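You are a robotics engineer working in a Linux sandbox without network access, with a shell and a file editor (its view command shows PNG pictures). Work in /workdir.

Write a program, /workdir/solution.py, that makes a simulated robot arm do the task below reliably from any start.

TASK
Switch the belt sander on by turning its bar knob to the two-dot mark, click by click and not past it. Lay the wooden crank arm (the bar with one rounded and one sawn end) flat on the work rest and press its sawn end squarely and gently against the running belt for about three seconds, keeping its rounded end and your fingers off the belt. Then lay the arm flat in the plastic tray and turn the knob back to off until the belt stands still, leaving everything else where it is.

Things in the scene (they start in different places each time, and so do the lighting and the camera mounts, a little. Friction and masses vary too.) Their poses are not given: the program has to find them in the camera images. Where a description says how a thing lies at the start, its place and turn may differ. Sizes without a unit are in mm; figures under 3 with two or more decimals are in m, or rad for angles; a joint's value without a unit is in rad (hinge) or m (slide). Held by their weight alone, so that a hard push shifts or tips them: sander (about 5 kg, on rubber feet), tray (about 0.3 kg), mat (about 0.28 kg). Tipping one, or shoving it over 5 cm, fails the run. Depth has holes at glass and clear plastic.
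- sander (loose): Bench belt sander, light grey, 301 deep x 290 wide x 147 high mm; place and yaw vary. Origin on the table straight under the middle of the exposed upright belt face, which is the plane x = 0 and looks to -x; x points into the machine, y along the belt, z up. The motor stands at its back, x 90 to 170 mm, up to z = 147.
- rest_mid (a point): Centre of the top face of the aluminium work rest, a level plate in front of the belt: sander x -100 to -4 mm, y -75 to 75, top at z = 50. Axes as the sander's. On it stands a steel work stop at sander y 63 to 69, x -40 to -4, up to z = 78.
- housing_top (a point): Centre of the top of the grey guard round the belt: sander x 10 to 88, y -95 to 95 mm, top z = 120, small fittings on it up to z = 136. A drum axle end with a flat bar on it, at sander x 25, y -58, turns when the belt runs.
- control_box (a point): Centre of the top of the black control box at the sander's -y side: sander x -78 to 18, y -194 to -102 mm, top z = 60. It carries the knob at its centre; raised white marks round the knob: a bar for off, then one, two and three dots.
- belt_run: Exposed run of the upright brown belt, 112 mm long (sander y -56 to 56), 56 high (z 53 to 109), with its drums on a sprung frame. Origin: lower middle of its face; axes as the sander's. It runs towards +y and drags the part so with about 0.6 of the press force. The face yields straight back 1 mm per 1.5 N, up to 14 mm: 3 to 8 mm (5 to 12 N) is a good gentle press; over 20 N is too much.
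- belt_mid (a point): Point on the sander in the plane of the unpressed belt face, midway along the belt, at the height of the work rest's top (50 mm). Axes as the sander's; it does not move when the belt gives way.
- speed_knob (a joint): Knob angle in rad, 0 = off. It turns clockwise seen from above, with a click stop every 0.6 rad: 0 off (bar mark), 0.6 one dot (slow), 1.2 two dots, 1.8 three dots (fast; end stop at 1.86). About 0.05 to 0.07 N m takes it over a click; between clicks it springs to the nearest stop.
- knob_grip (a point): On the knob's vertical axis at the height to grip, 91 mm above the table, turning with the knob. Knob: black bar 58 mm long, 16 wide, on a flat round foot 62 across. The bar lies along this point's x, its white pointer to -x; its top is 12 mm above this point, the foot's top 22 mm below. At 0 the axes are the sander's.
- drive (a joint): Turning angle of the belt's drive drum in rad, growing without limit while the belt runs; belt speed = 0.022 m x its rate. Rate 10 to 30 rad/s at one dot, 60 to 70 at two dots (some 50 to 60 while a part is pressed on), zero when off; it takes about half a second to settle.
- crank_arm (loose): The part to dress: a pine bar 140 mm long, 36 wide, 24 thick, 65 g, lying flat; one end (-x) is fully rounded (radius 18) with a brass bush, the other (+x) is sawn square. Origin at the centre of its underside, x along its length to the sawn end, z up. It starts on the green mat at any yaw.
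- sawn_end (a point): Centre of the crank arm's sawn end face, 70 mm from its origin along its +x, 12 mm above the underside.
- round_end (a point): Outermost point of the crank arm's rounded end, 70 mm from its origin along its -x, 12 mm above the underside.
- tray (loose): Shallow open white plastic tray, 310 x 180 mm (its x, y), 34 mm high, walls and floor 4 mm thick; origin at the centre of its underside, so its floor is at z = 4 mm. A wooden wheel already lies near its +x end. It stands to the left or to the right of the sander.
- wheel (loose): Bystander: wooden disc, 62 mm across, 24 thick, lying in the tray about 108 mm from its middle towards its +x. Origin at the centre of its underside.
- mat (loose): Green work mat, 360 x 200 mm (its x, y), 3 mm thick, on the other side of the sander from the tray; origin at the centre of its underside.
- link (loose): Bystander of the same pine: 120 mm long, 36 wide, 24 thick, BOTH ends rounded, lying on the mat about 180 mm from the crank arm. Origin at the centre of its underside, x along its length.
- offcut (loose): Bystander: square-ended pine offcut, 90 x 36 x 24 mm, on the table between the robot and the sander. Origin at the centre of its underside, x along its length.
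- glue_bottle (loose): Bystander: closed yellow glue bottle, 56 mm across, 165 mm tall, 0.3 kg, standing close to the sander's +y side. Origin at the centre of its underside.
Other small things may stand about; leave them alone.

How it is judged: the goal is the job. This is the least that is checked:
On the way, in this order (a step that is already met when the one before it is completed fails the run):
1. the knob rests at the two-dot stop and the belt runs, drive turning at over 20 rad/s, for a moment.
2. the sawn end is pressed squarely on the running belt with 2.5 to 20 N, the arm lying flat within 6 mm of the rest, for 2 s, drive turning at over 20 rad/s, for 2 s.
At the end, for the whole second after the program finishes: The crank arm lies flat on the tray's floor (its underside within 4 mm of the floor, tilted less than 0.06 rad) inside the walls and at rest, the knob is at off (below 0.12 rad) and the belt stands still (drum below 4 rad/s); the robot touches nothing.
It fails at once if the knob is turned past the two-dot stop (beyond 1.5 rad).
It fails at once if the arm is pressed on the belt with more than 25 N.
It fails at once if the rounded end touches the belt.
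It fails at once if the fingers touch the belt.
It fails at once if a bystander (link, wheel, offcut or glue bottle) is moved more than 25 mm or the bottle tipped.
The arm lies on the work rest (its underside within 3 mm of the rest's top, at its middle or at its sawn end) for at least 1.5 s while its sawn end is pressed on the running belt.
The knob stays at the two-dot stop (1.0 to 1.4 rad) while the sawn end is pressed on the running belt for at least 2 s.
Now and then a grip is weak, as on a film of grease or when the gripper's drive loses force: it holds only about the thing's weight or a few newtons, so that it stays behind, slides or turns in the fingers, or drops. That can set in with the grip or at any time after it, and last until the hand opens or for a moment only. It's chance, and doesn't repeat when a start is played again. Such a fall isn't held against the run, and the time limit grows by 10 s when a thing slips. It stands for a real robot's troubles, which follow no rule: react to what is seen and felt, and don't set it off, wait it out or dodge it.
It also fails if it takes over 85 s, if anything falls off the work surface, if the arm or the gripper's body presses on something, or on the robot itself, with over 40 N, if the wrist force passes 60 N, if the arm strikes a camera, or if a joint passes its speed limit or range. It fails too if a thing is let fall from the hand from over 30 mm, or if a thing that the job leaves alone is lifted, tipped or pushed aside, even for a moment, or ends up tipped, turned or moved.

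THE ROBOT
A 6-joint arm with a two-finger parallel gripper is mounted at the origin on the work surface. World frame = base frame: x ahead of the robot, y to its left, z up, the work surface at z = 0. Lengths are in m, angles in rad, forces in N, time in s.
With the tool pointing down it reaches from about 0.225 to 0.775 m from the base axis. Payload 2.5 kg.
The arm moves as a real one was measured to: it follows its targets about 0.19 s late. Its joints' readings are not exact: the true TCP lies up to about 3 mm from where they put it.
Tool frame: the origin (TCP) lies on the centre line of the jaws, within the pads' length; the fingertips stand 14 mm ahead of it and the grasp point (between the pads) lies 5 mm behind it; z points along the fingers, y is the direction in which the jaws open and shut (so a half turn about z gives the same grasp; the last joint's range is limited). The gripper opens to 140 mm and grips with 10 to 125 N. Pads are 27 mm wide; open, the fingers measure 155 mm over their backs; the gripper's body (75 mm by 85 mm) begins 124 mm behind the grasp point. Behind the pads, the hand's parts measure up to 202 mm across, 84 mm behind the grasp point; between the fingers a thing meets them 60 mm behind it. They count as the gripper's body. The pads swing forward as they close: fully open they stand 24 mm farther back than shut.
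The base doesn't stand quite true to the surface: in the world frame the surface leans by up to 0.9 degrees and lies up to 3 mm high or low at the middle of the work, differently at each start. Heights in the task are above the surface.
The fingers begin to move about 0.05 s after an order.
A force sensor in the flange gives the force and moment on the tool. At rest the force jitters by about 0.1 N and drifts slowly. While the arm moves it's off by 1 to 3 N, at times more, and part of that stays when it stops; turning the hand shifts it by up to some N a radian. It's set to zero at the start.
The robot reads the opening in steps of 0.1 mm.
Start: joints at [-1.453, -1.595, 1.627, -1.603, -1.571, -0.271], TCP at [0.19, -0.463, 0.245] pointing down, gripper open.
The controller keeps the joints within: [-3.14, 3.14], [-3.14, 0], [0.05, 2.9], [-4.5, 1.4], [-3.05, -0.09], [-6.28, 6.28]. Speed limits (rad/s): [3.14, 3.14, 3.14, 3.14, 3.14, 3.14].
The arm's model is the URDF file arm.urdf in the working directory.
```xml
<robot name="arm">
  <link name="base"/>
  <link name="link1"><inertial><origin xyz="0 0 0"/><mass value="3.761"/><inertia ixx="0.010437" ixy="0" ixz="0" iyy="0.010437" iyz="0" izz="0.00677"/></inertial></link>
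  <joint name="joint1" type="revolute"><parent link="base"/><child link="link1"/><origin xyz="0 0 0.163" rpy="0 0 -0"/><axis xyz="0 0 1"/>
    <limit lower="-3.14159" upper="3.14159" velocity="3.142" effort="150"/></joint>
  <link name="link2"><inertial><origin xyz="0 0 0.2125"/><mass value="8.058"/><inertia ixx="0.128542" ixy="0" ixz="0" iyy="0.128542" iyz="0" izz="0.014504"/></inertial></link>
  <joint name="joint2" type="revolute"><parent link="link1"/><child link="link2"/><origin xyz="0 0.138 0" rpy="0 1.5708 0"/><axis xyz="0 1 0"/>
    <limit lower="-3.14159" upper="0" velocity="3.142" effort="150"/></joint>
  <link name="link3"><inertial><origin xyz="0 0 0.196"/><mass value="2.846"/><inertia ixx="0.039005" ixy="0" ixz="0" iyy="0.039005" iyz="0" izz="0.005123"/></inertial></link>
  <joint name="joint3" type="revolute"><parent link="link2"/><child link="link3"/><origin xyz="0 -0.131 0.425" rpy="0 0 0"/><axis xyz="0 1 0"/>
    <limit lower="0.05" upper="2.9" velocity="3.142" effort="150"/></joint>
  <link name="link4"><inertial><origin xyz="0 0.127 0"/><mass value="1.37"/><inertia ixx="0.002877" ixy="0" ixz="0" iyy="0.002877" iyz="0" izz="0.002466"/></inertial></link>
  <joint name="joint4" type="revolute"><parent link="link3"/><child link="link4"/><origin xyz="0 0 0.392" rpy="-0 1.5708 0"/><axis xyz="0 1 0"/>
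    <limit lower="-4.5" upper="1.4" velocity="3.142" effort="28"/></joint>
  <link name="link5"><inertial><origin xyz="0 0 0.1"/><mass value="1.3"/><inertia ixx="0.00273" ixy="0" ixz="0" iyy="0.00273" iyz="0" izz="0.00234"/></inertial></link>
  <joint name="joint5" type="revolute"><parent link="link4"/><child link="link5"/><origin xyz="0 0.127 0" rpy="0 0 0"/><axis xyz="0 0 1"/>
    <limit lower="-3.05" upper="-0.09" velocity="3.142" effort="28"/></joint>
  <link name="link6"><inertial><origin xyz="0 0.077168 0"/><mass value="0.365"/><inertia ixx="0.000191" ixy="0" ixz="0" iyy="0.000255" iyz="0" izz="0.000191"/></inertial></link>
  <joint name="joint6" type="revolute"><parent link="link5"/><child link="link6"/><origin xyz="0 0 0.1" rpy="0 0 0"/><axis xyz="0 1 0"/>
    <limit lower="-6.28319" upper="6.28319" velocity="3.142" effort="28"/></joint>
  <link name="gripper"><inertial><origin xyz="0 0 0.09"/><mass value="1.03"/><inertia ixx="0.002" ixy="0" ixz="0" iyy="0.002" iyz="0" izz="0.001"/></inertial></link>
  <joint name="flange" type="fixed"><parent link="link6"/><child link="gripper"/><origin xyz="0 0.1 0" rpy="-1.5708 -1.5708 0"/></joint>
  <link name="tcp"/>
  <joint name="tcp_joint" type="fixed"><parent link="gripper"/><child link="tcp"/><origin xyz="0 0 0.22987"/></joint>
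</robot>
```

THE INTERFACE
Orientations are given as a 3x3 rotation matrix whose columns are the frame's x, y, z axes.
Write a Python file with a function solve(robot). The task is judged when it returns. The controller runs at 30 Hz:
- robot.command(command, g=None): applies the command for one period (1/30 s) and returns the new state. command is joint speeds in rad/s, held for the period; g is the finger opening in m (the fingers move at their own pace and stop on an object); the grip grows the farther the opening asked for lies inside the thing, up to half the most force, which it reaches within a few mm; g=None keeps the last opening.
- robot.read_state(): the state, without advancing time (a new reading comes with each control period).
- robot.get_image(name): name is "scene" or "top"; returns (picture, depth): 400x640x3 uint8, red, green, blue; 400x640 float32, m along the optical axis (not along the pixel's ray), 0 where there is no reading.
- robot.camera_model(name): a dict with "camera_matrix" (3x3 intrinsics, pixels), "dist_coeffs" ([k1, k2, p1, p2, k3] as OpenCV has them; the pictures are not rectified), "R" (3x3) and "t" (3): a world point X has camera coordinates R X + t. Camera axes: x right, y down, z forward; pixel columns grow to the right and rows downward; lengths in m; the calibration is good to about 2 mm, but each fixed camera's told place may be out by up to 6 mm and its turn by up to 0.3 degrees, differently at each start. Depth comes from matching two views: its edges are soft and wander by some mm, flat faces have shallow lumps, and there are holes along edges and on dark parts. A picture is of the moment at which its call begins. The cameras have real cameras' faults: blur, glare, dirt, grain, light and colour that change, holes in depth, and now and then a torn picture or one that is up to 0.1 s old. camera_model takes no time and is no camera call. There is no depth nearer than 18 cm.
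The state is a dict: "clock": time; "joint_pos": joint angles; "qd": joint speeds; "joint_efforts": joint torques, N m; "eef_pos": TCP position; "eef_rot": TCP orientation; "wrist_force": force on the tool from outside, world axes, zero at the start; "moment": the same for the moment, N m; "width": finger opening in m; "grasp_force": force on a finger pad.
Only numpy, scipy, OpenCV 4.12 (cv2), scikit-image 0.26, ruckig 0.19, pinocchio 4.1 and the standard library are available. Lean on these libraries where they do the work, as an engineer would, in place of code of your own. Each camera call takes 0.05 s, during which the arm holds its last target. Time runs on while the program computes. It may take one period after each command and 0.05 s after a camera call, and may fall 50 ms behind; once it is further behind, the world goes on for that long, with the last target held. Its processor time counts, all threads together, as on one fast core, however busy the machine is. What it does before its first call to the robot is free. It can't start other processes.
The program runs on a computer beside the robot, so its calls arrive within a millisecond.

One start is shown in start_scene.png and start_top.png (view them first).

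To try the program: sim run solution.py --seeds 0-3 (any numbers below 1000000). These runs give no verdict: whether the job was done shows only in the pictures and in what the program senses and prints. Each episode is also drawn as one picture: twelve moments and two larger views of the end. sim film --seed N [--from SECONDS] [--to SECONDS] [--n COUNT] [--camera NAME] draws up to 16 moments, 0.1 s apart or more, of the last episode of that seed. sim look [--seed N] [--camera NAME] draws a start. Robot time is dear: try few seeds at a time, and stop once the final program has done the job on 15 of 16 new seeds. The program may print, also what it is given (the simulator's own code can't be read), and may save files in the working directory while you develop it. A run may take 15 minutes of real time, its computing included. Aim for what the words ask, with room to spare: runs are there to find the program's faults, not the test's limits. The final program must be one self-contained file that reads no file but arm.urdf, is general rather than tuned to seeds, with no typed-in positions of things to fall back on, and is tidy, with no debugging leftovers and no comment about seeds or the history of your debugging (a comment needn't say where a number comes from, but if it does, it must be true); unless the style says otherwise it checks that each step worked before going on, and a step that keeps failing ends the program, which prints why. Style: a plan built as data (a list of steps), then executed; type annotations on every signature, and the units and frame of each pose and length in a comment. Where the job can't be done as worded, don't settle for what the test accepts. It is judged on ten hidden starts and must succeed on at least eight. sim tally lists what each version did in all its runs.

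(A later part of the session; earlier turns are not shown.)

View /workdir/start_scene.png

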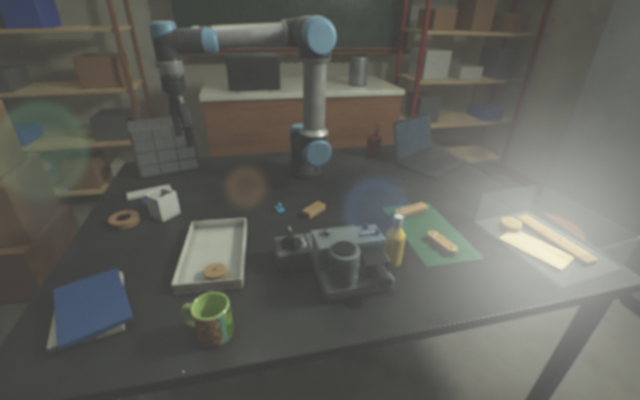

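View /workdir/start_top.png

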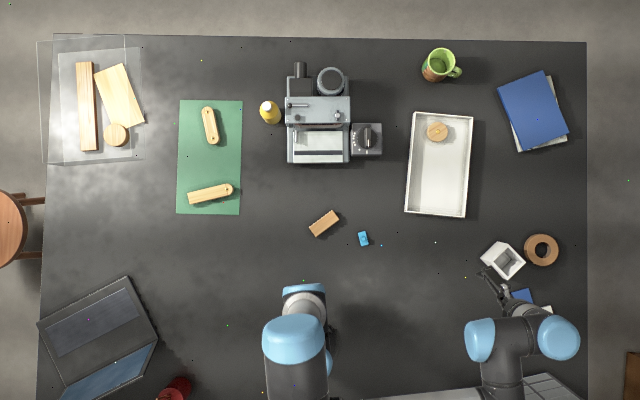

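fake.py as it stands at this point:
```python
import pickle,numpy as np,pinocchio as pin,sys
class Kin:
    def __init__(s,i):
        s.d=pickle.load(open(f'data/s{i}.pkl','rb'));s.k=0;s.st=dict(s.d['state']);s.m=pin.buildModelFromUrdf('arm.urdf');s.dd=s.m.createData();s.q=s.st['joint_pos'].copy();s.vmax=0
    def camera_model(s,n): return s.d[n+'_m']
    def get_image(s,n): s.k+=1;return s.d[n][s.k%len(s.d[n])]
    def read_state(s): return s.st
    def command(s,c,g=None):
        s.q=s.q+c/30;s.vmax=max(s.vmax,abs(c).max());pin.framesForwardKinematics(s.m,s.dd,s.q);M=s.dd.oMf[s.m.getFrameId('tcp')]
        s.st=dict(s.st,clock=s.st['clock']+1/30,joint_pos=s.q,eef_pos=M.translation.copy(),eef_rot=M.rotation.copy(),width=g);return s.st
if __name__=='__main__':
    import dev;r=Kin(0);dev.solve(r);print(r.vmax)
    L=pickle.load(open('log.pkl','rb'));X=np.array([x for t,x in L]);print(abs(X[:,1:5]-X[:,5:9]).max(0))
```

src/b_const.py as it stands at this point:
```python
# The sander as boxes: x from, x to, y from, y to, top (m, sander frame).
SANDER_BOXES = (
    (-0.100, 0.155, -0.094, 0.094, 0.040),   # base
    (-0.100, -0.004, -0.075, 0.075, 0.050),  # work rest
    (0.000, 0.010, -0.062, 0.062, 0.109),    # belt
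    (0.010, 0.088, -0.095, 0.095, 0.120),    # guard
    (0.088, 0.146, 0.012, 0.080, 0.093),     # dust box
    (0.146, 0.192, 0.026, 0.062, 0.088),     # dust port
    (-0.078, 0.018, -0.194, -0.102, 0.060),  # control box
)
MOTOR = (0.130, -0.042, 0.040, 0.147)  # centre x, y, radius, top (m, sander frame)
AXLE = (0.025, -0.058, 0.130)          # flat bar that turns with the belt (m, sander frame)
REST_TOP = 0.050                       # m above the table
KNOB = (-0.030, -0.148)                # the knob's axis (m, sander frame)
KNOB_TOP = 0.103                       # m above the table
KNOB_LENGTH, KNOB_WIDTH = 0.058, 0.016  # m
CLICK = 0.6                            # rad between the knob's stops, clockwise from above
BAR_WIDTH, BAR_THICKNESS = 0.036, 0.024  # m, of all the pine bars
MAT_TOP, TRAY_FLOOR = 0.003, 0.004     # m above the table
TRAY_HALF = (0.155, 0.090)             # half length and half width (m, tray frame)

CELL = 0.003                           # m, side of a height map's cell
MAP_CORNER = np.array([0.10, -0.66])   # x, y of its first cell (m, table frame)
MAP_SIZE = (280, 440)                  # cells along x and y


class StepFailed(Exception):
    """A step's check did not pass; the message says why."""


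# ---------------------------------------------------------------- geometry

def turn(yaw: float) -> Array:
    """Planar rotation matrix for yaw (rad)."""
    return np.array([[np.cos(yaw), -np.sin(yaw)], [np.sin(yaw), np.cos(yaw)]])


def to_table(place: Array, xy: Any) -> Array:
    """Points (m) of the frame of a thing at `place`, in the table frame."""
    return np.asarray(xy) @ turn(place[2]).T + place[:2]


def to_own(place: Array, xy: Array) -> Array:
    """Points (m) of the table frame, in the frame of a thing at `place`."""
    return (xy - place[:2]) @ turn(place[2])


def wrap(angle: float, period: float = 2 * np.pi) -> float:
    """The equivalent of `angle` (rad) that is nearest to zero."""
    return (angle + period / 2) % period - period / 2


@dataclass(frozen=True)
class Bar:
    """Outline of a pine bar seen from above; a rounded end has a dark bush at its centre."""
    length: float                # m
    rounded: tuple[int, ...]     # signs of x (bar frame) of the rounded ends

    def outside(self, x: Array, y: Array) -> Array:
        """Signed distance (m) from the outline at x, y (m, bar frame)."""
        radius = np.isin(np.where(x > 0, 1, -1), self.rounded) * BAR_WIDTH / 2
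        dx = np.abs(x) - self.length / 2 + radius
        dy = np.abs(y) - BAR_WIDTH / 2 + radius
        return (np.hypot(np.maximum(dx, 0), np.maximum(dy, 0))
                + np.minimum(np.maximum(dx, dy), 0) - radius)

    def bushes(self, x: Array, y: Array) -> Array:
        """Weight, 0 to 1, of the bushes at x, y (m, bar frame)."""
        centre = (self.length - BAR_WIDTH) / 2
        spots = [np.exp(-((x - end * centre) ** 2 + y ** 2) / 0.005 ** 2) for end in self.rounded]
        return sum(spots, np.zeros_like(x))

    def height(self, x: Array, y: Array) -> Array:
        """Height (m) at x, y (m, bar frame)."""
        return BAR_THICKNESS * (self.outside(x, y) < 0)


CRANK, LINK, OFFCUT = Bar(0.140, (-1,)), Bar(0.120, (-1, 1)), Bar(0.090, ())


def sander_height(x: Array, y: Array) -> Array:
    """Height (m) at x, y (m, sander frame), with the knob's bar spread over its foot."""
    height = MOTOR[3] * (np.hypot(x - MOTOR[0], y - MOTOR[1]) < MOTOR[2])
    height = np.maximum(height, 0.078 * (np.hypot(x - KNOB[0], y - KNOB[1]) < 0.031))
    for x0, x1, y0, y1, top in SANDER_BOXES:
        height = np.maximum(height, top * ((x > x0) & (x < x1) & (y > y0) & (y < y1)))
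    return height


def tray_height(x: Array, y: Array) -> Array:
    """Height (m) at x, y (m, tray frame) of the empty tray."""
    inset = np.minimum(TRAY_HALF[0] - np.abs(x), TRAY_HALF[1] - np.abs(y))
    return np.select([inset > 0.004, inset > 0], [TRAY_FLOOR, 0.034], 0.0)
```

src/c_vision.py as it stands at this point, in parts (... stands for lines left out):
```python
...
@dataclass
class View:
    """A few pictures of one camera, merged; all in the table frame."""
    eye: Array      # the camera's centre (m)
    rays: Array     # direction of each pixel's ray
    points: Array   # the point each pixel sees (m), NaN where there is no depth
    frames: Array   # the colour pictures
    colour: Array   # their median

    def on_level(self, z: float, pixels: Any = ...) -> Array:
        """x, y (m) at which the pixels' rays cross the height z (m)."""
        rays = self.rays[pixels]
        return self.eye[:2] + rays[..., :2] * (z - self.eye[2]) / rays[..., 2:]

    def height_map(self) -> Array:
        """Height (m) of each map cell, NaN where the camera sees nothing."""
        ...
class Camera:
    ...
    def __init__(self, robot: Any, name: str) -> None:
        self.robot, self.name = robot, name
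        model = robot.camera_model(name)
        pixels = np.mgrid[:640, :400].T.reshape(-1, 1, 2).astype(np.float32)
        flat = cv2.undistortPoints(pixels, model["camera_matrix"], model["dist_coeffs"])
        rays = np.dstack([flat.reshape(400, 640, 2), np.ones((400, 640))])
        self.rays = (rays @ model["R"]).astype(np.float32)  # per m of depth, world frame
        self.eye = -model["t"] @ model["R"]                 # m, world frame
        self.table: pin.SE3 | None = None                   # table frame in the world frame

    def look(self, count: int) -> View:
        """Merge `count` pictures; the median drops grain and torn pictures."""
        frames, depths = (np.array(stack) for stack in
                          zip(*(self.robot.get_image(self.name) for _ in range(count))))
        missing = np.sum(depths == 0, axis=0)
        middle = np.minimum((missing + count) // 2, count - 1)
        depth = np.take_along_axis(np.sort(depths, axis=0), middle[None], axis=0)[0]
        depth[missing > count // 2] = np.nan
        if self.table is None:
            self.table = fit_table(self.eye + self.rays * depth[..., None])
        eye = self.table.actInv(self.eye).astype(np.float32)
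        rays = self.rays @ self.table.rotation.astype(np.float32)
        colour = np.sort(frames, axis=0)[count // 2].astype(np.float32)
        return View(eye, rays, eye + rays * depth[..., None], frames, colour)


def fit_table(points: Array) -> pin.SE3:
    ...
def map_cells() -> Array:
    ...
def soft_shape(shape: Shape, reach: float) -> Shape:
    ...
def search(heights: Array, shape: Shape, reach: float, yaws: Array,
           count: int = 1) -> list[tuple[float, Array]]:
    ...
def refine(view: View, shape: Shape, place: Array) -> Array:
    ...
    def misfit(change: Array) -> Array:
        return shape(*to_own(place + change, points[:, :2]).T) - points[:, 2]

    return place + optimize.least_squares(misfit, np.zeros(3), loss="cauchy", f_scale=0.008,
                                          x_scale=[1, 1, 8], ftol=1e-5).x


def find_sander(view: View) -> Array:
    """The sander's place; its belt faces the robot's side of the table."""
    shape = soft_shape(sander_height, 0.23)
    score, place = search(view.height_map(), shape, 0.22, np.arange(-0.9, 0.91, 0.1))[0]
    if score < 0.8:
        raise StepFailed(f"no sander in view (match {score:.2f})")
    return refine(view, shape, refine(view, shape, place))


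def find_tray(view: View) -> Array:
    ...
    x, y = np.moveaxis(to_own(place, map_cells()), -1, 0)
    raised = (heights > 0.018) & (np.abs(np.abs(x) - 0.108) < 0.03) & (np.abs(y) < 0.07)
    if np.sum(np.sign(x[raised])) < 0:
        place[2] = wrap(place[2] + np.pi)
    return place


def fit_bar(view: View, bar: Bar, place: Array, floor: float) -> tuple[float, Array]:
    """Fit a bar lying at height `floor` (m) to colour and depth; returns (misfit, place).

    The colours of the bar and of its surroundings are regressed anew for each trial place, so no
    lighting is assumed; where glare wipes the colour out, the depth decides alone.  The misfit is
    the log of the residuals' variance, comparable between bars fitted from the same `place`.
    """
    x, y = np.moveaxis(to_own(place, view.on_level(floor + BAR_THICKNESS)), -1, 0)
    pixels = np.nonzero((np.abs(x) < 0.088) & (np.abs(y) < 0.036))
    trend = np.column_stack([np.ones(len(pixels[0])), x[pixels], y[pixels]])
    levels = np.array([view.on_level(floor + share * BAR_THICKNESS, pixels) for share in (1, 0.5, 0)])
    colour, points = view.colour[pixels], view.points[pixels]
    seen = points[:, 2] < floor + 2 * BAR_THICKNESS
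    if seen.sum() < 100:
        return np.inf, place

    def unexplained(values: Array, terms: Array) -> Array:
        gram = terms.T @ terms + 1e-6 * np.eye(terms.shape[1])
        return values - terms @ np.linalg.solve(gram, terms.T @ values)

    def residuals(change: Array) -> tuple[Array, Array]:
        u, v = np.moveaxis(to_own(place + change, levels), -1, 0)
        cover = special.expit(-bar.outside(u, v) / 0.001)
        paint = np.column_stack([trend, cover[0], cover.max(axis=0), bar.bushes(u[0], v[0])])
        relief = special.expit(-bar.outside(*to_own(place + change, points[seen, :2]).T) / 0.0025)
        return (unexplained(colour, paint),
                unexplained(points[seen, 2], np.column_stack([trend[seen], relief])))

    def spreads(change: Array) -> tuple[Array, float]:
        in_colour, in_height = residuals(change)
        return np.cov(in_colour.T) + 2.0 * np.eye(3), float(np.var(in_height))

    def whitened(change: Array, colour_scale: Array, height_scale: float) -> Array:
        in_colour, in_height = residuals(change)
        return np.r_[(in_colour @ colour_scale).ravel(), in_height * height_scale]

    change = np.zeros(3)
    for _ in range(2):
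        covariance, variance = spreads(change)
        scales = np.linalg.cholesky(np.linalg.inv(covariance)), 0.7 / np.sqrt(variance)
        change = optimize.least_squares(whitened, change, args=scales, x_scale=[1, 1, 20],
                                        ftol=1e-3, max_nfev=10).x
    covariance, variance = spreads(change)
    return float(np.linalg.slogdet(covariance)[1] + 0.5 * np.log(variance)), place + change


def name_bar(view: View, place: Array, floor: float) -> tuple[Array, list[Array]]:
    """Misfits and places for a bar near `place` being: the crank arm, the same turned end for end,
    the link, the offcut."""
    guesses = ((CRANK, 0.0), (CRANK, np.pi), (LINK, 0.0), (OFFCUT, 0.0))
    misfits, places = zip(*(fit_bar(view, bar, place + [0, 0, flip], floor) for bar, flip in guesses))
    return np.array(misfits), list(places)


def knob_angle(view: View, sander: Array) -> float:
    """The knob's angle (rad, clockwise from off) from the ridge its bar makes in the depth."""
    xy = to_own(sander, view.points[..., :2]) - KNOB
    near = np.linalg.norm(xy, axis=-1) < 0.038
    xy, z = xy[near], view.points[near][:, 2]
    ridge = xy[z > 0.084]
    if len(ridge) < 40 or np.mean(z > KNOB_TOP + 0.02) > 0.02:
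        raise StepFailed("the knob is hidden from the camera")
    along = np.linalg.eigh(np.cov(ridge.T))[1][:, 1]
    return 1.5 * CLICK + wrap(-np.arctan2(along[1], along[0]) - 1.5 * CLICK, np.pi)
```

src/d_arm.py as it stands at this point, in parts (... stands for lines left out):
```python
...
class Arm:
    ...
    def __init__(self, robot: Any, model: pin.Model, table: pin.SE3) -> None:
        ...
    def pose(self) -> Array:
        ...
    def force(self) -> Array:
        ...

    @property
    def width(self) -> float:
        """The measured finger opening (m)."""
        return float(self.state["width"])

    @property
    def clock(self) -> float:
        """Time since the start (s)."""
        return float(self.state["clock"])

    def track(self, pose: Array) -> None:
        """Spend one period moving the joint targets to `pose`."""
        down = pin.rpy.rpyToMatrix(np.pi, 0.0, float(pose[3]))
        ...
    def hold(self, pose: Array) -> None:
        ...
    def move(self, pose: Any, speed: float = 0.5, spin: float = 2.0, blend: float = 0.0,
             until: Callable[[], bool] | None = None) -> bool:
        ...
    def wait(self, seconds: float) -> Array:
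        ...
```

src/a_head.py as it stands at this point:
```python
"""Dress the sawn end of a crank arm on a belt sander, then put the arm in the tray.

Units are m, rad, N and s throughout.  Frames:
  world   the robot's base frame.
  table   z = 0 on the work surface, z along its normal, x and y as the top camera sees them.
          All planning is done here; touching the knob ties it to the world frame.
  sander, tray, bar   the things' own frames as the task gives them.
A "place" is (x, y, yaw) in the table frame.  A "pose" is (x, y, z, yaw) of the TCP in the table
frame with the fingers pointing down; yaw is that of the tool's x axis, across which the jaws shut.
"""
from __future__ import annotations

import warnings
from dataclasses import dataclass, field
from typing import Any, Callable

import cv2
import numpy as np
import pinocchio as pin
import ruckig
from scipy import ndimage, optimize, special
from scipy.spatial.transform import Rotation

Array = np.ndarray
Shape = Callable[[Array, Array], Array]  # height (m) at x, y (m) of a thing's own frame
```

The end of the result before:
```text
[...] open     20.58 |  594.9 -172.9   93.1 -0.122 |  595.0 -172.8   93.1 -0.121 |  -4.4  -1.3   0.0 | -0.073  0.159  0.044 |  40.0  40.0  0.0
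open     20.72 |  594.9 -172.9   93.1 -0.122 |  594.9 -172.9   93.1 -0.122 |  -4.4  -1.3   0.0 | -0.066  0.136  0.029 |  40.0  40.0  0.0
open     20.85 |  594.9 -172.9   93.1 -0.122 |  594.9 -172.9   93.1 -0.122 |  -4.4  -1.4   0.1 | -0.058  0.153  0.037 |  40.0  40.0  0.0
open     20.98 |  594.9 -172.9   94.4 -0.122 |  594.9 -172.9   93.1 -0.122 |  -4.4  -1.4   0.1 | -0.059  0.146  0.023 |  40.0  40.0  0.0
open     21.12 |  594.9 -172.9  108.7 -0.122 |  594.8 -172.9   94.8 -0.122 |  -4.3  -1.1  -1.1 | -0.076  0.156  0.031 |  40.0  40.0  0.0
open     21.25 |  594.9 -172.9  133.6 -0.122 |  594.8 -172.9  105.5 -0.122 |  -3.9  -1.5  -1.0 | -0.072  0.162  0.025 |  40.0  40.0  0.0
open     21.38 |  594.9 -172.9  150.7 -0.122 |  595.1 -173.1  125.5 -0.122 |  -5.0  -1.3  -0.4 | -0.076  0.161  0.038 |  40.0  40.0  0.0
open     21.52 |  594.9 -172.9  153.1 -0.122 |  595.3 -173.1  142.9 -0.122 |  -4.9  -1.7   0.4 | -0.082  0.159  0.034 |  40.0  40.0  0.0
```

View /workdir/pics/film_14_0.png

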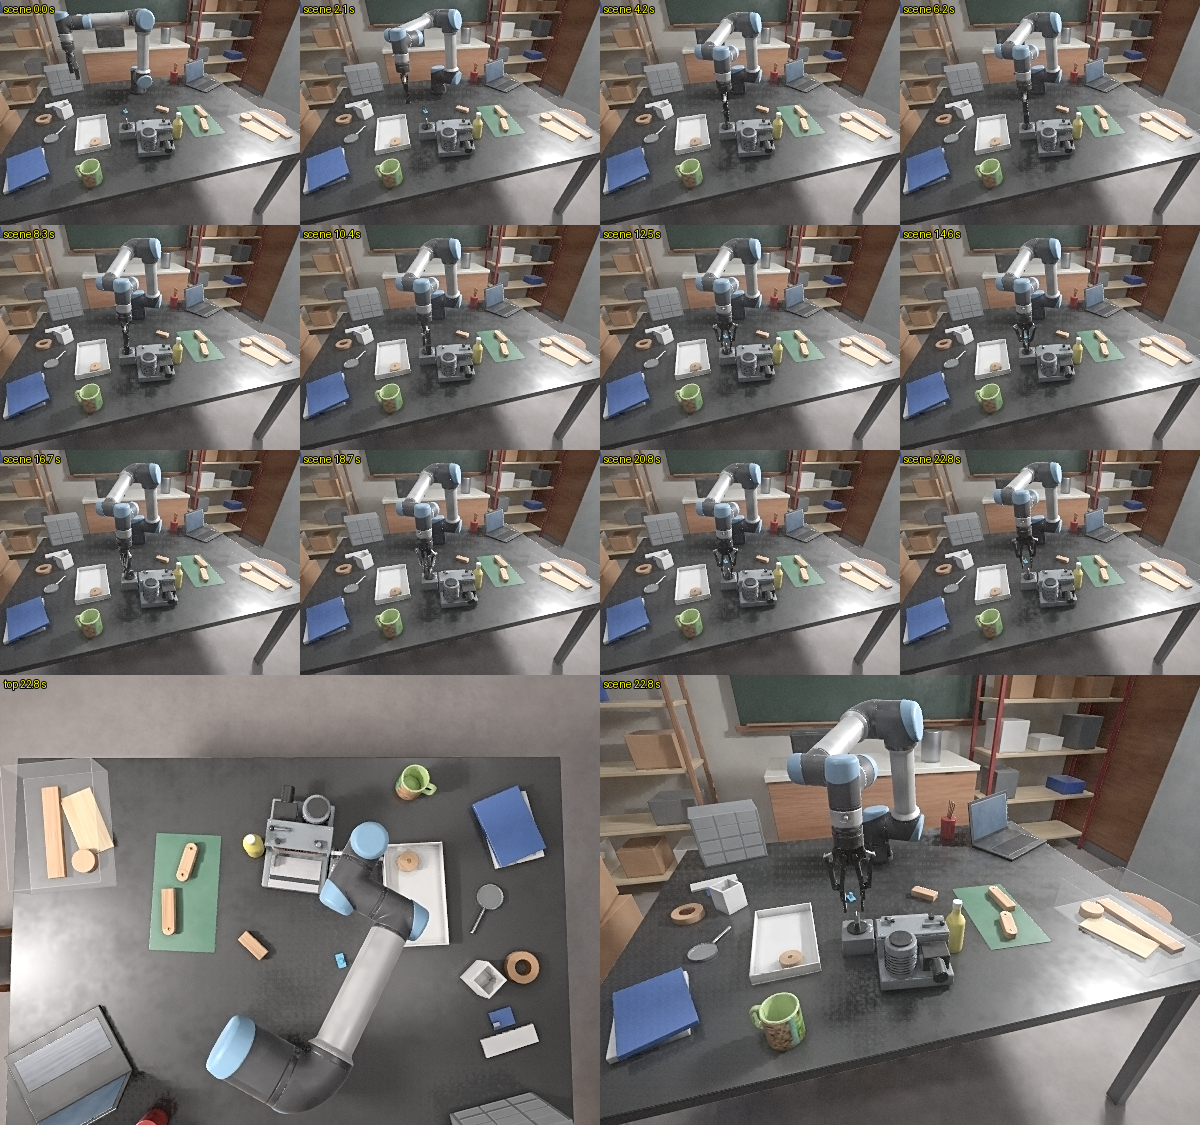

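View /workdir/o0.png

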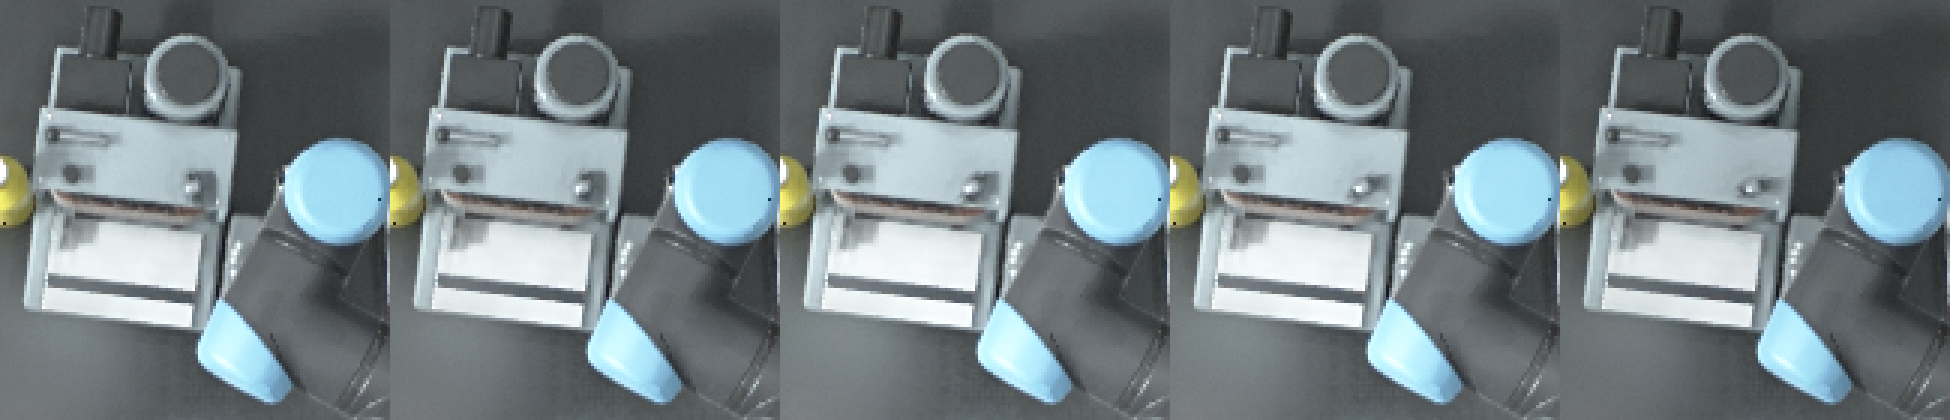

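```bash
cd /workdir; python3 - <<'E'
p='src/b_const.py';s=open(p).read()
s=s.replace('''AXLE = (''','''# Straight edges that show in colour: x, y of both ends, height (m, sander frame).
SANDER_EDGES = (
    (0.088, -0.09, 0.088, 0.09, 0.120), (0.010, -0.09, 0.010, 0.09, 0.120),      # guard
    (0.015, 0.095, 0.085, 0.095, 0.120), (0.015, -0.095, 0.085, -0.095, 0.120),
    (-0.062, -0.07, -0.062, 0.07, 0.050), (-0.075, -0.07, -0.075, 0.07, 0.050),  # slot in the rest
    (-0.100, -0.07, -0.100, 0.07, 0.050),                                        # its front
    (0.018, -0.19, 0.018, -0.11, 0.060), (-0.07, -0.194, 0.01, -0.194, 0.060),   # control box
)
AXLE = (''')
s=s.replace('''

class StepFailed''','''
PERIOD = 1 / 30                        # s
JOINT_SPEED = 2.6                      # rad/s, the most that is asked of a joint
TIP = 0.014                            # m from the TCP to the fingertips
TRAVEL_Z = 0.21                        # m, TCP height at which the empty hand clears the bottle
TIP_GAP = 0.004                        # m between the fingertips and a held bar's underside
HELD_Z = TIP + TIP_GAP                 # m, TCP above a held bar's underside
SWING = 0.09                           # m, radius kept clear round the hand and a held bar
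STAGE_X = -0.175                       # m, sander frame: in front of the rest, with room to turn
BELT_GAP = 0.012                       # m from the sawn end to the belt when laid on the rest
PRESS_FORCE, PRESS_TIME = 8.0, 3.0     # N, s
TRIES = 4                              # attempts at each step


class StepFailed''')
open(p,'w').write(s)

p='src/c_vision.py';s=open(p).read()
s=s.replace('''    colour: Array   # their median
''','''    colour: Array   # their median
    pixel_of: Callable[[Array], Array]  # (row, column) of points (m)
''')
s=s.replace('''        model = robot.camera_model(name)
''','''        self.model = model = robot.camera_model(name)
''')
s=s.replace('''        return View(eye, rays, eye + rays * depth[..., None], frames, colour)
''','''        return View(eye, rays, eye + rays * depth[..., None], frames, colour, self.pixel_of)

    def pixel_of(self, points: Array) -> Array:
        """Rows and columns (2 x n) at which points (m, table frame, n x 3) are seen."""
        model = self.model
        seen = (points @ self.table.rotation.T + self.table.translation) @ model["R"].T + model["t"]
        pixels = cv2.projectPoints(seen, np.zeros(3), np.zeros(3), model["camera_matrix"],
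                                   model["dist_coeffs"])[0]
        return pixels[:, 0, ::-1].T
''')
s=s.replace('''    return refine(view, shape, refine(view, shape, place))
''','''    place = refine(view, shape, refine(view, shape, place))
    edges = np.vstack([np.linspace((x0, y0, z), (x1, y1, z), 40) for x0, y0, x1, y1, z in SANDER_EDGES])
    contrast = ndimage.gaussian_gradient_magnitude(view.colour.mean(axis=2), 0.7)
    unit = np.array([0.003, 0.003, 0.015])  # m, m, rad: how far depth alone may be out

    def cost(change: Array) -> float:
        points = np.column_stack([to_table(place + change * unit, edges[:, :2]), edges[:, 2]])
        on_edges = ndimage.map_coordinates(contrast, view.pixel_of(points), order=1).mean()
        return 0.02 * change @ change - np.log(on_edges + 1.0)

    simplex = np.vstack([np.zeros(3), -0.5 * np.eye(3)])
    options = {"initial_simplex": simplex, "xatol": 0.02}
    return place + unit * optimize.minimize(cost, np.zeros(3), method="Nelder-Mead", options=options).x
''')
# ground-aware bar fit
s=s.replace('''def fit_bar(view: View, bar: Bar, place: Array, floor: float) -> tuple[float, Array]:
    """Fit a bar lying at height `floor` (m) to colour and depth; returns (misfit, place).
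''','''def fit_bar(view: View, bar: Bar, place: Array, floor: float) -> tuple[float, Array]:
    """Fit a bar lying at the height `floor` (m) to colour and depth; returns (misfit, place).
''')
s=s.replace('''    seen = points[:, 2] < floor + 2 * BAR_THICKNESS
''','''    seen = points[:, 2] < floor + 2 * BAR_THICKNESS
    heights = np.maximum(points[seen, 2], floor - 0.01)
''').replace("unexplained(points[seen, 2], np","unexplained(heights, np")
s=s.replace('''def knob_angle(''','''def sawn_end_lead(view: View, place: Array, floor: float) -> float:
    """By how much the crank arm fits better as at `place` than end for end (log variance)."""
    centred = fit_bar(view, Bar(CRANK.length, ()), place, floor)[1]
    ahead, behind = (fit_bar(view, CRANK, centred + [0, 0, flip], floor)[0] for flip in (0, np.pi))
    return behind - ahead if np.isfinite(ahead) else 0.0


def axle_motion(view: View, sander: Array) -> float:
    """How much more the pictures change at the drum's axle than on the bare guard beside it."""
    offsets = np.mgrid[-6:7, -6:7].reshape(2, -1).T * 0.003
    changes = []
    for centre in (AXLE[:2], (AXLE[0] + 0.01, 0.0)):
        points = np.column_stack([to_table(sander, offsets + centre), np.full(len(offsets), AXLE[2])])
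        rows, columns = np.rint(view.pixel_of(points)).astype(int)
        patches = view.frames[:, rows, columns].mean(axis=2)
        patches -= patches.mean(axis=1, keepdims=True)
        patches /= np.maximum(patches.std(axis=1, keepdims=True), 1) if 0 else 1
        changes.append(np.median(np.std(patches - np.median(patches, axis=0), axis=1)))
    return float(changes[0] / (changes[1] + 1.0))


def knob_angle(''')
s=s.replace("        patches /= np.maximum(patches.std(axis=1, keepdims=True), 1) if 0 else 1\n","")
open(p,'w').write(s)

p='src/d_arm.py';s=open(p).read()
s=s.rstrip('\n')+'''

    def glide(self, poses: list[Any], speed: float = 0.5, holding: bool = False) -> None:
        """Move freely through `poses`; a knock, or losing the held bar, fails the step."""
        start = self.force

        def trouble() -> bool:
            return np.linalg.norm(self.force - start) > 25.0 or (holding and not self.holding)

        for index, pose in enumerate(poses):
            if self.move(pose, speed, blend=0.012 * (index < len(poses) - 1), until=trouble):
                lost = holding and not self.holding
                self.brake() if lost else self.hold(self.pose)
                raise StepFailed("the crank arm slipped out" if lost else "the hand met something")

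    def brake(self) -> None:
        """Come to a smooth stop."""
        ahead = np.array(self.request.current_velocity) * 0.25
        self.move(self.target + ahead)

    def hop(self, pose: Any) -> None:
        """Take the empty hand up, over everything and down to `pose`."""
        self.glide([[*self.target[:2], max(self.target[2], TRAVEL_Z), self.target[3]],
                    [*pose[:2], max(pose[2], TRAVEL_Z), pose[3]], pose])

    def touch_down(self, lowest: float, speed: float = 0.014) -> float:
        """Sink at `speed` (m/s) until something is felt; returns the TCP's height there (m)."""
        still = self.wait(0.3)[2]
        goal = [*self.target[:2], lowest, self.target[3]]
        if not self.move(goal, speed, until=lambda: self.force[2] - still > 2.5):
            raise StepFailed("nothing was felt under the hand")
        self.hold([*goal[:2], self.pose[2], goal[3]])
        return float(self.target[2])

    def pinch(self, size: float) -> Array:
        """Shut the jaws slowly until one touches a fixed thing `size` (m) across; returns the
        offset (m, table frame) from the hand to the thing's middle."""
        still = self.wait(0.4)
        jaws = turn(self.target[3])[:, 1]
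        while abs(push := (self.force - still)[:2] @ jaws) < 1.2 and self.state["grasp_force"] < 2.0:
            if self.opening < size - 0.004:
                raise StepFailed("the fingers did not find the knob")
            self.opening -= 0.0012
            self.track(self.target)
        return jaws * np.sign(push) * max(self.width - size, 0.0) / 2


'''
s=s.replace('''    @property
    def clock(''','''    @property
    def holding(self) -> bool:
        """Whether the jaws are shut on something as wide as a bar."""
        return self.opening < BAR_WIDTH and BAR_WIDTH - 0.006 < self.width < BAR_WIDTH + 0.015

    @property
    def clock(''')
open(p,'w').write(s)
E
cat > src/e_job.py <<'E'
# ---------------------------------------------------------------- the job

class Job:
    """The robot, what it knows of the bench, and the steps of the work."""

    def __init__(self, robot: Any) -> None:
        model = pin.buildModelFromUrdf("arm.urdf")
        self.top, self.side = Camera(robot, "top"), Camera(robot, "scene")
        self.view = self.top.look(7)                  # the latest look at the bench
        self.arm = Arm(robot, model, self.top.table)
        self.lookout = self.arm.target.copy()         # a pose that hides nothing of the work
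        self.sander = self.tray = np.zeros(3)         # places, set by the survey
        self.crank: Array | None = None               # where the crank arm was last seen or laid
        self.grip = np.zeros(2)                       # x (m) and yaw (rad) of the hand, bar frame
        self.switched_on = False

    # Looking

    def look(self) -> None:
        """Take the hand out of the way and look at the bench."""
        self.arm.hop(self.lookout)
        self.arm.wait(0.1)
        self.view = self.top.look(7)

    def ground(self, xy: Array) -> Array:
        """Height (m) of the sander and the tray at points (m, table frame)."""
        return np.maximum(sander_height(*np.moveaxis(to_own(self.sander, xy), -1, 0)),
                          tray_height(*np.moveaxis(to_own(self.tray, xy), -1, 0)))

    def find_crank(self) -> tuple[Array, float, float]:
        """The crank arm's place, the height (m) it lies at, and how clearly its ends differ."""
        heights, cells = self.view.height_map(), map_cells()
        above = np.clip(heights - ndimage.gaussian_filter(self.ground(cells), 1.3), -0.005, 0.03)
        for score, place in search(above, soft_shape(CRANK.height, 0.1), 0.095,
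                                   np.arange(0, np.pi, 0.13), count=4):
            x, y = np.moveaxis(np.abs(to_own(place, cells)), -1, 0)
            core = (x < 0.05) & (y < 0.01)
            floor = max(MAT_TOP, float(np.median(self.ground(cells[core]))))
            if score < 0.6 or not abs(np.nanmedian(heights[core]) - floor - BAR_THICKNESS) < 0.009:
                continue
            misfits, places = name_bar(self.view, place, floor)
            best = int(np.argmin(misfits))
            if best < 2:
                return places[best], floor, misfits[1 - best] - misfits[best]
        raise StepFailed("the crank arm is not seen lying flat")

    def tell_ends(self, place: Array, floor: float, lead: float) -> Array:
        """`place` with its yaw surely towards the sawn end, given the top camera's `lead`."""
        if self.crank is not None and np.linalg.norm(place[:2] - self.crank[:2]) < 0.04:
            agreement = np.cos(place[2] - self.crank[2])
            lead += np.sign(agreement) * (abs(agreement) > 0.8)
        if abs(lead) < 0.3:
            lead += 0.5 * sawn_end_lead(self.side.look(7), place, floor)
        if abs(lead) < 0.02:
            raise StepFailed("the crank arm's ends cannot be told apart")
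        return place + [0, 0, np.pi * (lead < 0)]

    # Moving about

    def facing(self, yaw: float, period: float = np.pi) -> float:
        """The equivalent of `yaw` (rad) that is the shortest turn of the hand away."""
        return self.arm.target[3] + wrap(yaw - self.arm.target[3], period)

    def holding_at(self, place: Array, underside: float) -> Array:
        """The pose that puts the held crank arm at `place`, its underside at that height (m)."""
        return np.r_[to_table(place, (self.grip[0], 0.0)), underside + HELD_Z,
                     self.facing(place[2] + self.grip[1], 2 * np.pi)]

    def on_sander(self, x: float) -> Array:
        """The place on the belt's centre line at x (m, sander frame), facing the belt."""
        return np.r_[to_table(self.sander, (x, 0.0)), self.sander[2]]

    def carry(self, goal: Array, *onward: Array) -> None:
        """Carry the crank arm to the pose `goal`, and on, by the route that can be flown lowest."""
        start, heights = self.arm.target, np.nan_to_num(self.view.height_map())
        heights[heights > TRAVEL_Z] = 0.0  # the robot itself
        if self.crank is not None:
            heights[CRANK.outside(*np.moveaxis(to_own(self.crank, map_cells()), -1, 0)) < 0.01] = 0.0
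        heights = ndimage.median_filter(heights, 3)
        cells, tops = map_cells()[heights > 0.03], heights[heights > 0.03]
        far_y = max(to_own(self.sander, np.array([start[:2], goal[:2]]))[:, 1], key=abs)
        corners = [(start[:2] + goal[:2]) / 2] + [
            to_table(self.sander, (x, share * far_y))
            for x in (STAGE_X, STAGE_X - 0.04) for share in (0.6, 1.0, 1.2)]

        def legs(corner: Array) -> Array:
            return np.linalg.norm([corner - start[:2], goal[:2] - corner], axis=1)

        def clear_height(corner: Array) -> float:
            path = np.vstack([np.linspace(start[:2], corner, 20), np.linspace(corner, goal[:2], 20)])
            near = spatial.distance.cdist(cells, path).min(axis=1) < SWING
            return max(tops[near].max(initial=0.03) + 0.02 + HELD_Z, goal[2])

        corner = min((c for c in corners if np.linalg.norm(c) > 0.26),
                     key=lambda c: clear_height(c) + 0.1 * legs(c).sum())
        z, lengths = clear_height(corner), legs(corner) + 1e-6
        yaw = start[3] + (goal[3] - start[3]) * lengths[0] / lengths.sum()
        self.arm.glide([[*start[:2], z, start[3]], [*corner, z, yaw], [*goal[:2], z, goal[3]],
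                        goal, *onward], 0.3, holding=True)

    def set_down(self, floor: float) -> float:
        """Lower the held crank arm onto the height `floor` (m); returns by how much (m) it met
        that early.  If it hangs low or askew, the grip is eased so that it comes down flat."""
        arm = self.arm
        early = arm.touch_down(floor + TIP - 0.008) - floor - HELD_Z
        if early > 0.005:
            arm.opening = BAR_WIDTH
            still = arm.wait(0.2)[2]
            if arm.move(arm.target - [0, 0, early - 0.002, 0], 0.02,
                        until=lambda: arm.force[2] - still > 10.0):
                arm.hold(arm.pose)
        return early

    def let_go(self) -> None:
        """Open the hand clear of whatever it holds."""
        self.arm.opening = max(self.arm.width, KNOB_WIDTH) + 0.022
        self.arm.wait(0.3)

    def recover(self) -> None:
        """After a failed step: put down what is in the hand and take a new look."""
        if self.arm.holding:
            self.arm.touch_down(TIP - 0.01, 0.02)
        self.let_go()
        self.look()

    def over_knob(self, yaw: float, opening: float) -> None:
        """Bring the open jaws (m) down round the knob's bar, the hand at `yaw` (rad)."""
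        knob = to_table(self.sander, KNOB)
        self.arm.opening = opening
        self.arm.hop([*knob, KNOB_TOP + TIP + 0.015, yaw])
        self.arm.glide([[*knob, KNOB_GRIP_Z, yaw]], 0.08)

    def centre_on_knob(self, size: float) -> None:
        """Feel where the knob lies between the jaws, and shift the table frame to agree."""
        arm = self.arm
        pose = arm.target.copy()
        offset = np.r_[arm.pinch(size), 0.0]
        arm.opening = arm.width + 0.002
        arm.table.translation += arm.table.rotation @ offset
        arm.hold(pose - np.r_[offset, 0.0])
        arm.move(pose, 0.05)

    # The steps

    def survey(self) -> None:
        """Find the sander, the tray and the crank arm before anything is touched."""
        self.sander, self.tray = find_sander(self.view), find_tray(self.view)
        self.crank = self.tell_ends(*self.find_crank())

    def feel_rest(self) -> None:
        """Touch the work rest with the shut fingers to correct the table frame's height."""
        arm, spot = self.arm, self.on_sander(-BELT_GAP - CRANK.length / 2)
        arm.opening = 0.0
        arm.hop([*spot[:2], REST_TOP + TIP + 0.014, self.facing(spot[2])])
        error = arm.touch_down(REST_TOP + TIP - 0.018) - REST_TOP - TIP
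        arm.table.translation += arm.table.rotation[:, 2] * error
        arm.hold(arm.target - [0, 0, error, 0])

    def feel_knob(self) -> None:
        """Feel the ends of the knob's bar to correct the table frame along it."""
        along = self.sander[2] - knob_angle(self.view, self.sander, snap=True)
        opening = KNOB_LENGTH + 0.036
        self.over_knob(self.facing(along + np.pi / 2), opening)
        self.centre_on_knob(KNOB_LENGTH)
        self.arm.opening = opening
        self.arm.wait(0.1)
        self.arm.glide([self.arm.target - [0, 0, 0, np.pi / 2]])  # clockwise, away from the guard

    def turn_knob(self, stop: int) -> None:
        """Turn the knob click by click to `stop` (0 is off), then look whether it rests there."""
        arm = self.arm
        now = round(knob_angle(self.view, self.sander) / CLICK)
        if now != stop:
            opening = KNOB_WIDTH + 0.034
            if np.linalg.norm(arm.target[:2] - to_table(self.sander, KNOB)) > 0.001:
                self.over_knob(self.facing(self.sander[2] - now * CLICK), opening)
            arm.opening = opening
            self.centre_on_knob(KNOB_WIDTH)
            still = arm.wait(0.2)
            arm.opening = KNOB_WIDTH - 0.003
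            arm.wait(0.25)
            if abs(arm.width - KNOB_WIDTH) > 0.0025:
                raise StepFailed("the knob is not in the grip")
            self.switched_on = True
            for _ in range(abs(stop - now)):
                if arm.move(arm.target - [0, 0, 0, np.sign(stop - now) * CLICK], spin=1.0,
                            until=lambda: np.linalg.norm(arm.force - still) > 22.0):
                    arm.hold(arm.pose)
                    raise StepFailed("the knob binds")
                arm.wait(0.35)
            self.let_go()
        self.look()
        angle = knob_angle(self.view, self.sander)
        if round(angle / CLICK) != stop:
            raise StepFailed(f"the knob stands at {angle:.2f} rad")

    def pick_up(self, for_sanding: bool) -> None:
        """Grip the crank arm across its middle, unless it is in the hand already."""
        arm = self.arm
        if arm.holding:
            return
        place, floor, lead = self.find_crank()
        self.crank = place = self.tell_ends(place, floor, lead) if for_sanding else place
        footprint = np.mgrid[-0.024:0.025:0.004, -0.044:0.045:0.004].reshape(2, -1).T  # m, hand
        free = [x for x in (0.0, -0.015, 0.015, -0.03, 0.03)
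                if self.ground(to_table(place, footprint + (x, 0.0))).max() < floor + 0.005]
        if not free:
            raise StepFailed("there is no room for the fingers beside the crank arm")
        yaw = self.facing(place[2])
        self.grip = np.array([free[0], wrap(yaw - place[2])])
        arm.opening = BAR_WIDTH + 0.026
        arm.hop(self.holding_at(place, floor + BAR_THICKNESS + 0.008))
        arm.glide([self.holding_at(place, floor + 0.003)], 0.08)
        arm.wait(0.1)
        while arm.opening > BAR_WIDTH + 0.005:
            arm.opening -= 0.003
            arm.wait(PERIOD)
        if arm.touch_down(floor + TIP - 0.012) > floor + TIP + 0.009:
            raise StepFailed("the fingers came down on something")
        arm.move(arm.target + [0, 0, TIP_GAP, 0])
        self.clamp()

    def clamp(self) -> None:
        """Shut the jaws firmly on the crank arm."""
        self.arm.wait(0.25)
        self.arm.opening = BAR_WIDTH - 0.012
        self.arm.wait(0.35)
        if not self.arm.holding or self.arm.width > BAR_WIDTH + 0.002:
            raise StepFailed(f"the jaws shut to {self.arm.width * 1000:.1f} mm, not on the crank arm")

    def lay_on_rest(self) -> None:
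        """Lay the held crank arm flat on the rest, its sawn end facing the belt."""
        arm, spot = self.arm, self.on_sander(-BELT_GAP - CRANK.length / 2)
        self.carry(self.holding_at(self.on_sander(STAGE_X), REST_TOP + 0.022),
                   self.holding_at(spot, REST_TOP + 0.022))
        early = self.set_down(REST_TOP)
        self.crank = spot
        if abs(early) > 0.002 or not arm.holding:
            raise StepFailed(f"the crank arm has moved in the fingers ({early * 1000:.1f} mm)")

    def press(self) -> None:
        """Slide the sawn end into the belt, hold the force, and draw it back."""
        arm, axes = self.arm, turn(self.sander[2])
        still = arm.wait(0.4)
        start, width = arm.target.copy(), arm.width
        travel, deadline = 0.0, arm.clock + PRESS_TIME + 5.0
        since, drags, trouble = arm.clock, [], ""
        while arm.clock - since < PRESS_TIME and not trouble:
            push, drag = (arm.force - still)[:2] @ axes * (-1, 1)
            travel += np.clip(0.0018 * (PRESS_FORCE - push), -0.03, 0.014) * PERIOD
            arm.track(start + np.r_[axes[:, 0] * travel, 0, 0])
            drags.append(drag)
            if push < 0.6 * PRESS_FORCE:
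                since, drags = arm.clock, []
            if travel > BELT_GAP + 0.018 or arm.clock > deadline:
                trouble = "the crank arm slides in the fingers"
            elif abs(arm.width - width) > 0.002:
                trouble = "the crank arm twists in the fingers"
        arm.hold(arm.target)
        arm.move(start + np.r_[axes[:, 0] * max(travel - BELT_GAP - 0.006, 0), 0, 0], 0.05)
        if trouble:
            raise StepFailed(trouble)
        if np.mean(drags) < 0.15 * PRESS_FORCE:
            raise StepFailed("the belt does not drag: it is not running")

    def lay_in_tray(self) -> None:
        """Lay the held crank arm along the tray, clear of the wheel, and look whether it is in."""
        arm = self.arm
        if abs(to_own(self.sander, arm.target[:2])[1]) < 0.03 and arm.target[2] > REST_TOP:
            lifted = arm.target + [0, 0, 0.022, 0]
            arm.glide([lifted, [*self.on_sander(STAGE_X)[:2], *lifted[2:]]], 0.3, holding=True)
        spot = np.r_[to_table(self.tray, (-0.04, 0.0)),
                     self.facing(self.tray[2]) - self.grip[1]]
        self.carry(self.holding_at(spot, TRAY_FLOOR + 0.022))
        self.set_down(TRAY_FLOOR)
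        self.let_go()
        self.look()
        self.check_tray()

    def check_tray(self) -> None:
        """Fail unless the latest look shows the crank arm lying inside the tray's walls."""
        self.crank = self.find_crank()[0]
        ends = to_table(self.crank, [(-CRANK.length / 2, 0.0), (CRANK.length / 2, 0.0)])
        if np.any(np.abs(to_own(self.tray, ends)) > TRAY_HALF):
            raise StepFailed("the crank arm is not in the tray")

    def check_still(self) -> None:
        """Fail unless the drum's axle stands still."""
        if axle_motion(self.view, self.sander) > 2.5:
            raise StepFailed("the belt is still running")
        self.switched_on = False


@dataclass(frozen=True)
class Step:
    """One step of the plan; after a failure the plan resumes `back` steps earlier."""
    name: str
    action: Callable[..., None]
    arguments: dict[str, Any] = field(default_factory=dict)
    back: int = 0


PLAN = [
    Step("survey the bench", Job.survey),
    Step("feel the work rest", Job.feel_rest),
    Step("feel the knob", Job.feel_knob),
    Step("turn the knob to two dots", Job.turn_knob, {"stop": 2}, back=1),
    Step("pick up the crank arm", Job.pick_up, {"for_sanding": True}),
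    Step("lay it on the work rest", Job.lay_on_rest, back=1),
    Step("press its sawn end on the belt", Job.press, back=2),
    Step("have it in the hand", Job.pick_up, {"for_sanding": False}),
    Step("lay it in the tray", Job.lay_in_tray, back=1),
    Step("turn the knob to off", Job.turn_knob, {"stop": 0}),
    Step("see the belt stand still", Job.check_still, back=1),
]


def execute(job: Job, plan: list[Step]) -> None:
    """Run the plan; raises StepFailed once a step has failed TRIES times."""
    failures, index = [0] * len(plan), 0
    while index < len(plan):
        step = plan[index]
        try:
            step.action(job, **step.arguments)
            print(f"{job.arm.clock:5.1f} s  done: {step.name}")
            index += 1
        except StepFailed as why:
            print(f"{job.arm.clock:5.1f} s  failed: {step.name}: {why}")
            failures[index] += 1
            job.recover()
            if failures[index] == TRIES:
                raise StepFailed(f"could not {step.name}: {why}") from why
            index -= step.back


def solve(robot: Any) -> None:
    """Do the job; if it has to be given up, say why and leave the sander switched off."""
    cv2.setNumThreads(1)
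    warnings.simplefilter("ignore", RuntimeWarning)  # NaN marks the holes in the depth
    job = Job(robot)
    try:
        execute(job, PLAN)
    except StepFailed as why:
        print(f"Giving up: {why}")
        if job.switched_on:
            job.turn_knob(0)
E
python3 - <<'E'
import re
def sub(p,a,b):
    s=open(p).read();assert a in s,a;open(p,'w').write(s.replace(a,b))
sub('/workdir/src/a_head.py','optimize, special','optimize, spatial, special')
sub('/workdir/src/b_const.py','KNOB_LENGTH, KNOB','KNOB_GRIP_Z = 0.092                    # m, TCP above the table when gripping the knob\nKNOB_LENGTH, KNOB')
sub('/workdir/src/e_job.py','along = self.sander[2] - knob_angle(self.view, self.sander, snap=True)','along = self.sander[2] - CLICK * round(knob_angle(self.view, self.sander) / CLICK)')
E
cat > wrap.py <<'E'

import pickle,time,sys
class _Log:
    def __init__(s,r): s.r=r;s.L=[];s.imgs=[]
    def __getattr__(s,n): return getattr(s.r,n)
    def get_image(s,n):
        x=s.r.get_image(n);s.imgs.append((n,x));return x
    def command(s,c,g=None):
        st=s.r.command(c,g);f=sys._getframe(1);a=f.f_locals['self'];a.state=st
        tag=''
        while f and f.f_code.co_name!='execute':
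            if f.f_code.co_name in('touch_down','pinch','glide') and not tag: tag=f.f_code.co_name[:2]+':'
            last=f.f_code.co_name;f=f.f_back
        s.L.append((tag+last,np.r_[st['clock'],a.target,a.pose,a.force,st['moment'],g,st['width'],st['grasp_force']]))
        return st
def _spy(obj,name,fmt):
    o=getattr(obj,name) if obj else globals()[name]
    def w(*a,**k):
        r=o(*a,**k);print('        .',name,fmt(r));return r
    setattr(obj,name,w) if obj else globals().__setitem__(name,w)
_spy(Arm,'pinch',lambda r:np.round(r*1e3,1));_spy(Arm,'touch_down',lambda r:round(r*1e3,1));_spy(Job,'set_down',lambda r:round(r*1e3,1))
_spy(Job,'find_crank',lambda r:(r[0].round(3).tolist(),r[1],round(float(r[2]),2)));_spy(None,'find_sander',lambda r:r.round(3))
_lk=Job.look
def _look(s):
    _lk(s)
    try: print('        . look knob %.2f axle %.2f'%(knob_angle(s.view,s.sander),axle_motion(s.view,s.sander)))
    except Exception as e: print(e)
Job.look=_look
_solve=solve
def solve(robot):
    r=_Log(robot)
    try: _solve(r)
    finally:
        fn='logs/%d'%(time.time_ns()//1000%10**10);print('log',fn)
        pickle.dump(r.L,open(fn+'.pkl','wb'));pickle.dump((r.imgs,{n:robot.camera_model(n) for n in('top','scene')}),open(fn+'.img','wb'))
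E
cat > mk.sh <<'E'
cat src/*.py > solution.py; cat solution.py wrap.py > dev.py
E
mkdir -p logs; sh mk.sh
cat > t3.py <<'E'
from fake import *
import solution as S,time,copy
np.set_printoptions(precision=3,suppress=True,linewidth=200)
S.cv2.setNumThreads(1)
for i in range(12):
    r=Kin(i);j=S.Job(r);j.survey();p,f,l=j.find_crank()
    sl=S.sawn_end_lead(j.side.look(3),p,f)
    j.arm.hop([*p[:2],.021,j.facing(p[2])]);j.grip=np.array([0,S.wrap(j.arm.target[3]-p[2])]);j.arm.opening=.033;j.arm.wait(0)
    P=[];g=j.arm.glide;j.arm.glide=lambda ps,*a,**k:(P.append(np.array(ps)[1]),g(ps,*a,**k))
    t=j.arm.clock;j.carry(j.holding_at(j.on_sander(S.STAGE_X),.072));t1=j.arm.clock
    j.carry(j.holding_at(np.r_[S.to_table(j.tray,(-.04,0)),j.facing(j.tray[2])-j.grip[1]],.026))
    print(i,j.sander,j.tray,j.crank,'%.2f %.2f axle %.2f'%(l,sl,S.axle_motion(j.view,j.sander)),P,'%.1f %.1f'%(t1-t,j.arm.clock-t1),round(r.vmax,2))
E
OMP_NUM_THREADS=1 python3 t3.py
```

```text
0 [ 0.631 -0.031 -0.122] [ 0.525 -0.38   0.059] [0.477 0.369 0.028] 1.22 0.26 axle 0.57 [array([ 0.467,  0.18 ,  0.09 , -0.047]), array([ 0.431, -0.228,  0.088, -0.018])] 2.4 2.3 1.66
1 [0.482 0.079 0.111] [ 0.381 -0.319 -0.016] [0.504 0.376 4.482] 1.07 0.05 axle 0.62 [array([ 0.288,  0.234,  0.09 , -0.664]), array([ 0.325, -0.129,  0.087,  0.048])] 2.4 2.4 2.54
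2 [ 0.603  0.101 -0.055] [ 0.48   0.42  -0.095] [ 0.558 -0.327  0.084] 1.40 0.18 axle 0.57 [array([ 0.414, -0.147,  0.09 ,  0.018]), array([ 0.399,  0.301,  0.088, -0.079])] 2.6 2.1 1.03
3 [0.56  0.006 0.021] [ 0.481 -0.367 -0.065] [0.548 0.351 2.819] 1.03 0.29 axle 0.73 [array([ 0.467,  0.177,  0.091, -1.722]), array([ 0.39 , -0.219,  0.088, -3.171])] 2.8 2.3 1.7
4 [ 0.66   0.012 -0.107] [ 0.55  -0.357 -0.086] [0.454 0.319 0.832] 1.22 -0.07 axle 0.93 [array([ 0.47 ,  0.175,  0.09 , -2.779]), array([ 0.462, -0.196,  0.089, -3.236])] 2.2 2.4 2.39
5 [ 0.601  0.058 -0.096] [ 0.505 -0.3   -0.086] [0.416 0.403 3.665] 0.91 0.03 axle 0.97 [array([ 0.422,  0.239,  0.09 , -1.357]), array([ 0.366, -0.14 ,  0.086, -0.09 ])] 2.6 2.4 2.6
6 [ 0.64   0.032 -0.027] [ 0.554  0.374 -0.028] [ 0.457 -0.331  1.322] 1.33 0.16 axle 0.94 [array([ 0.461, -0.148,  0.09 , -2.494]), array([ 0.471,  0.24 ,  0.088, -3.169])] 2.4 2.3 2.24
7 [ 0.595 -0.032 -0.059] [ 0.498 -0.417  0.066] [0.427 0.317 2.307] 0.93 0.19 axle 0.54 [array([ 0.423,  0.148,  0.09 , -2.018]), array([ 0.366, -0.256,  0.087, -3.13 ])] 2.5 2.5 1.75
8 [ 0.657 -0.013  0.065] [ 0.58   0.301 -0.043] [ 0.471 -0.34   3.179] 1.96 0.11 axle 0.73 [array([ 0.477, -0.182,  0.091, -1.519]), array([ 0.511,  0.139,  0.091, -3.131])] 2.9 2.3 2.28
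9 [0.597 0.043 0.061] [0.491 0.397 0.09 ] [ 0.407 -0.361  2.947] 0.76 0.21 axle 2.99 [array([ 0.415, -0.165,  0.09 , -1.637]), array([ 0.409,  0.247,  0.09 , -3.064])] 2.8 2.4 2.49
10 [ 0.603 -0.029 -0.111] [ 0.507  0.32  -0.062] [ 0.407 -0.402  4.67 ] 0.78 0.17 axle 3.97 [array([ 0.418, -0.205,  0.09 , -0.862]), array([ 0.448,  0.157,  0.089, -0.087])] 2.5 2.2 1.73
11 [ 0.64  -0.022 -0.089] [ 0.519 -0.368  0.064] [0.458 0.307 2.554] 1.11 0.08 axle 0.73 [array([ 0.462,  0.151,  0.09 , -1.909]), array([ 0.407, -0.219,  0.087, -3.144])] 2.6 2.3 1.64
```

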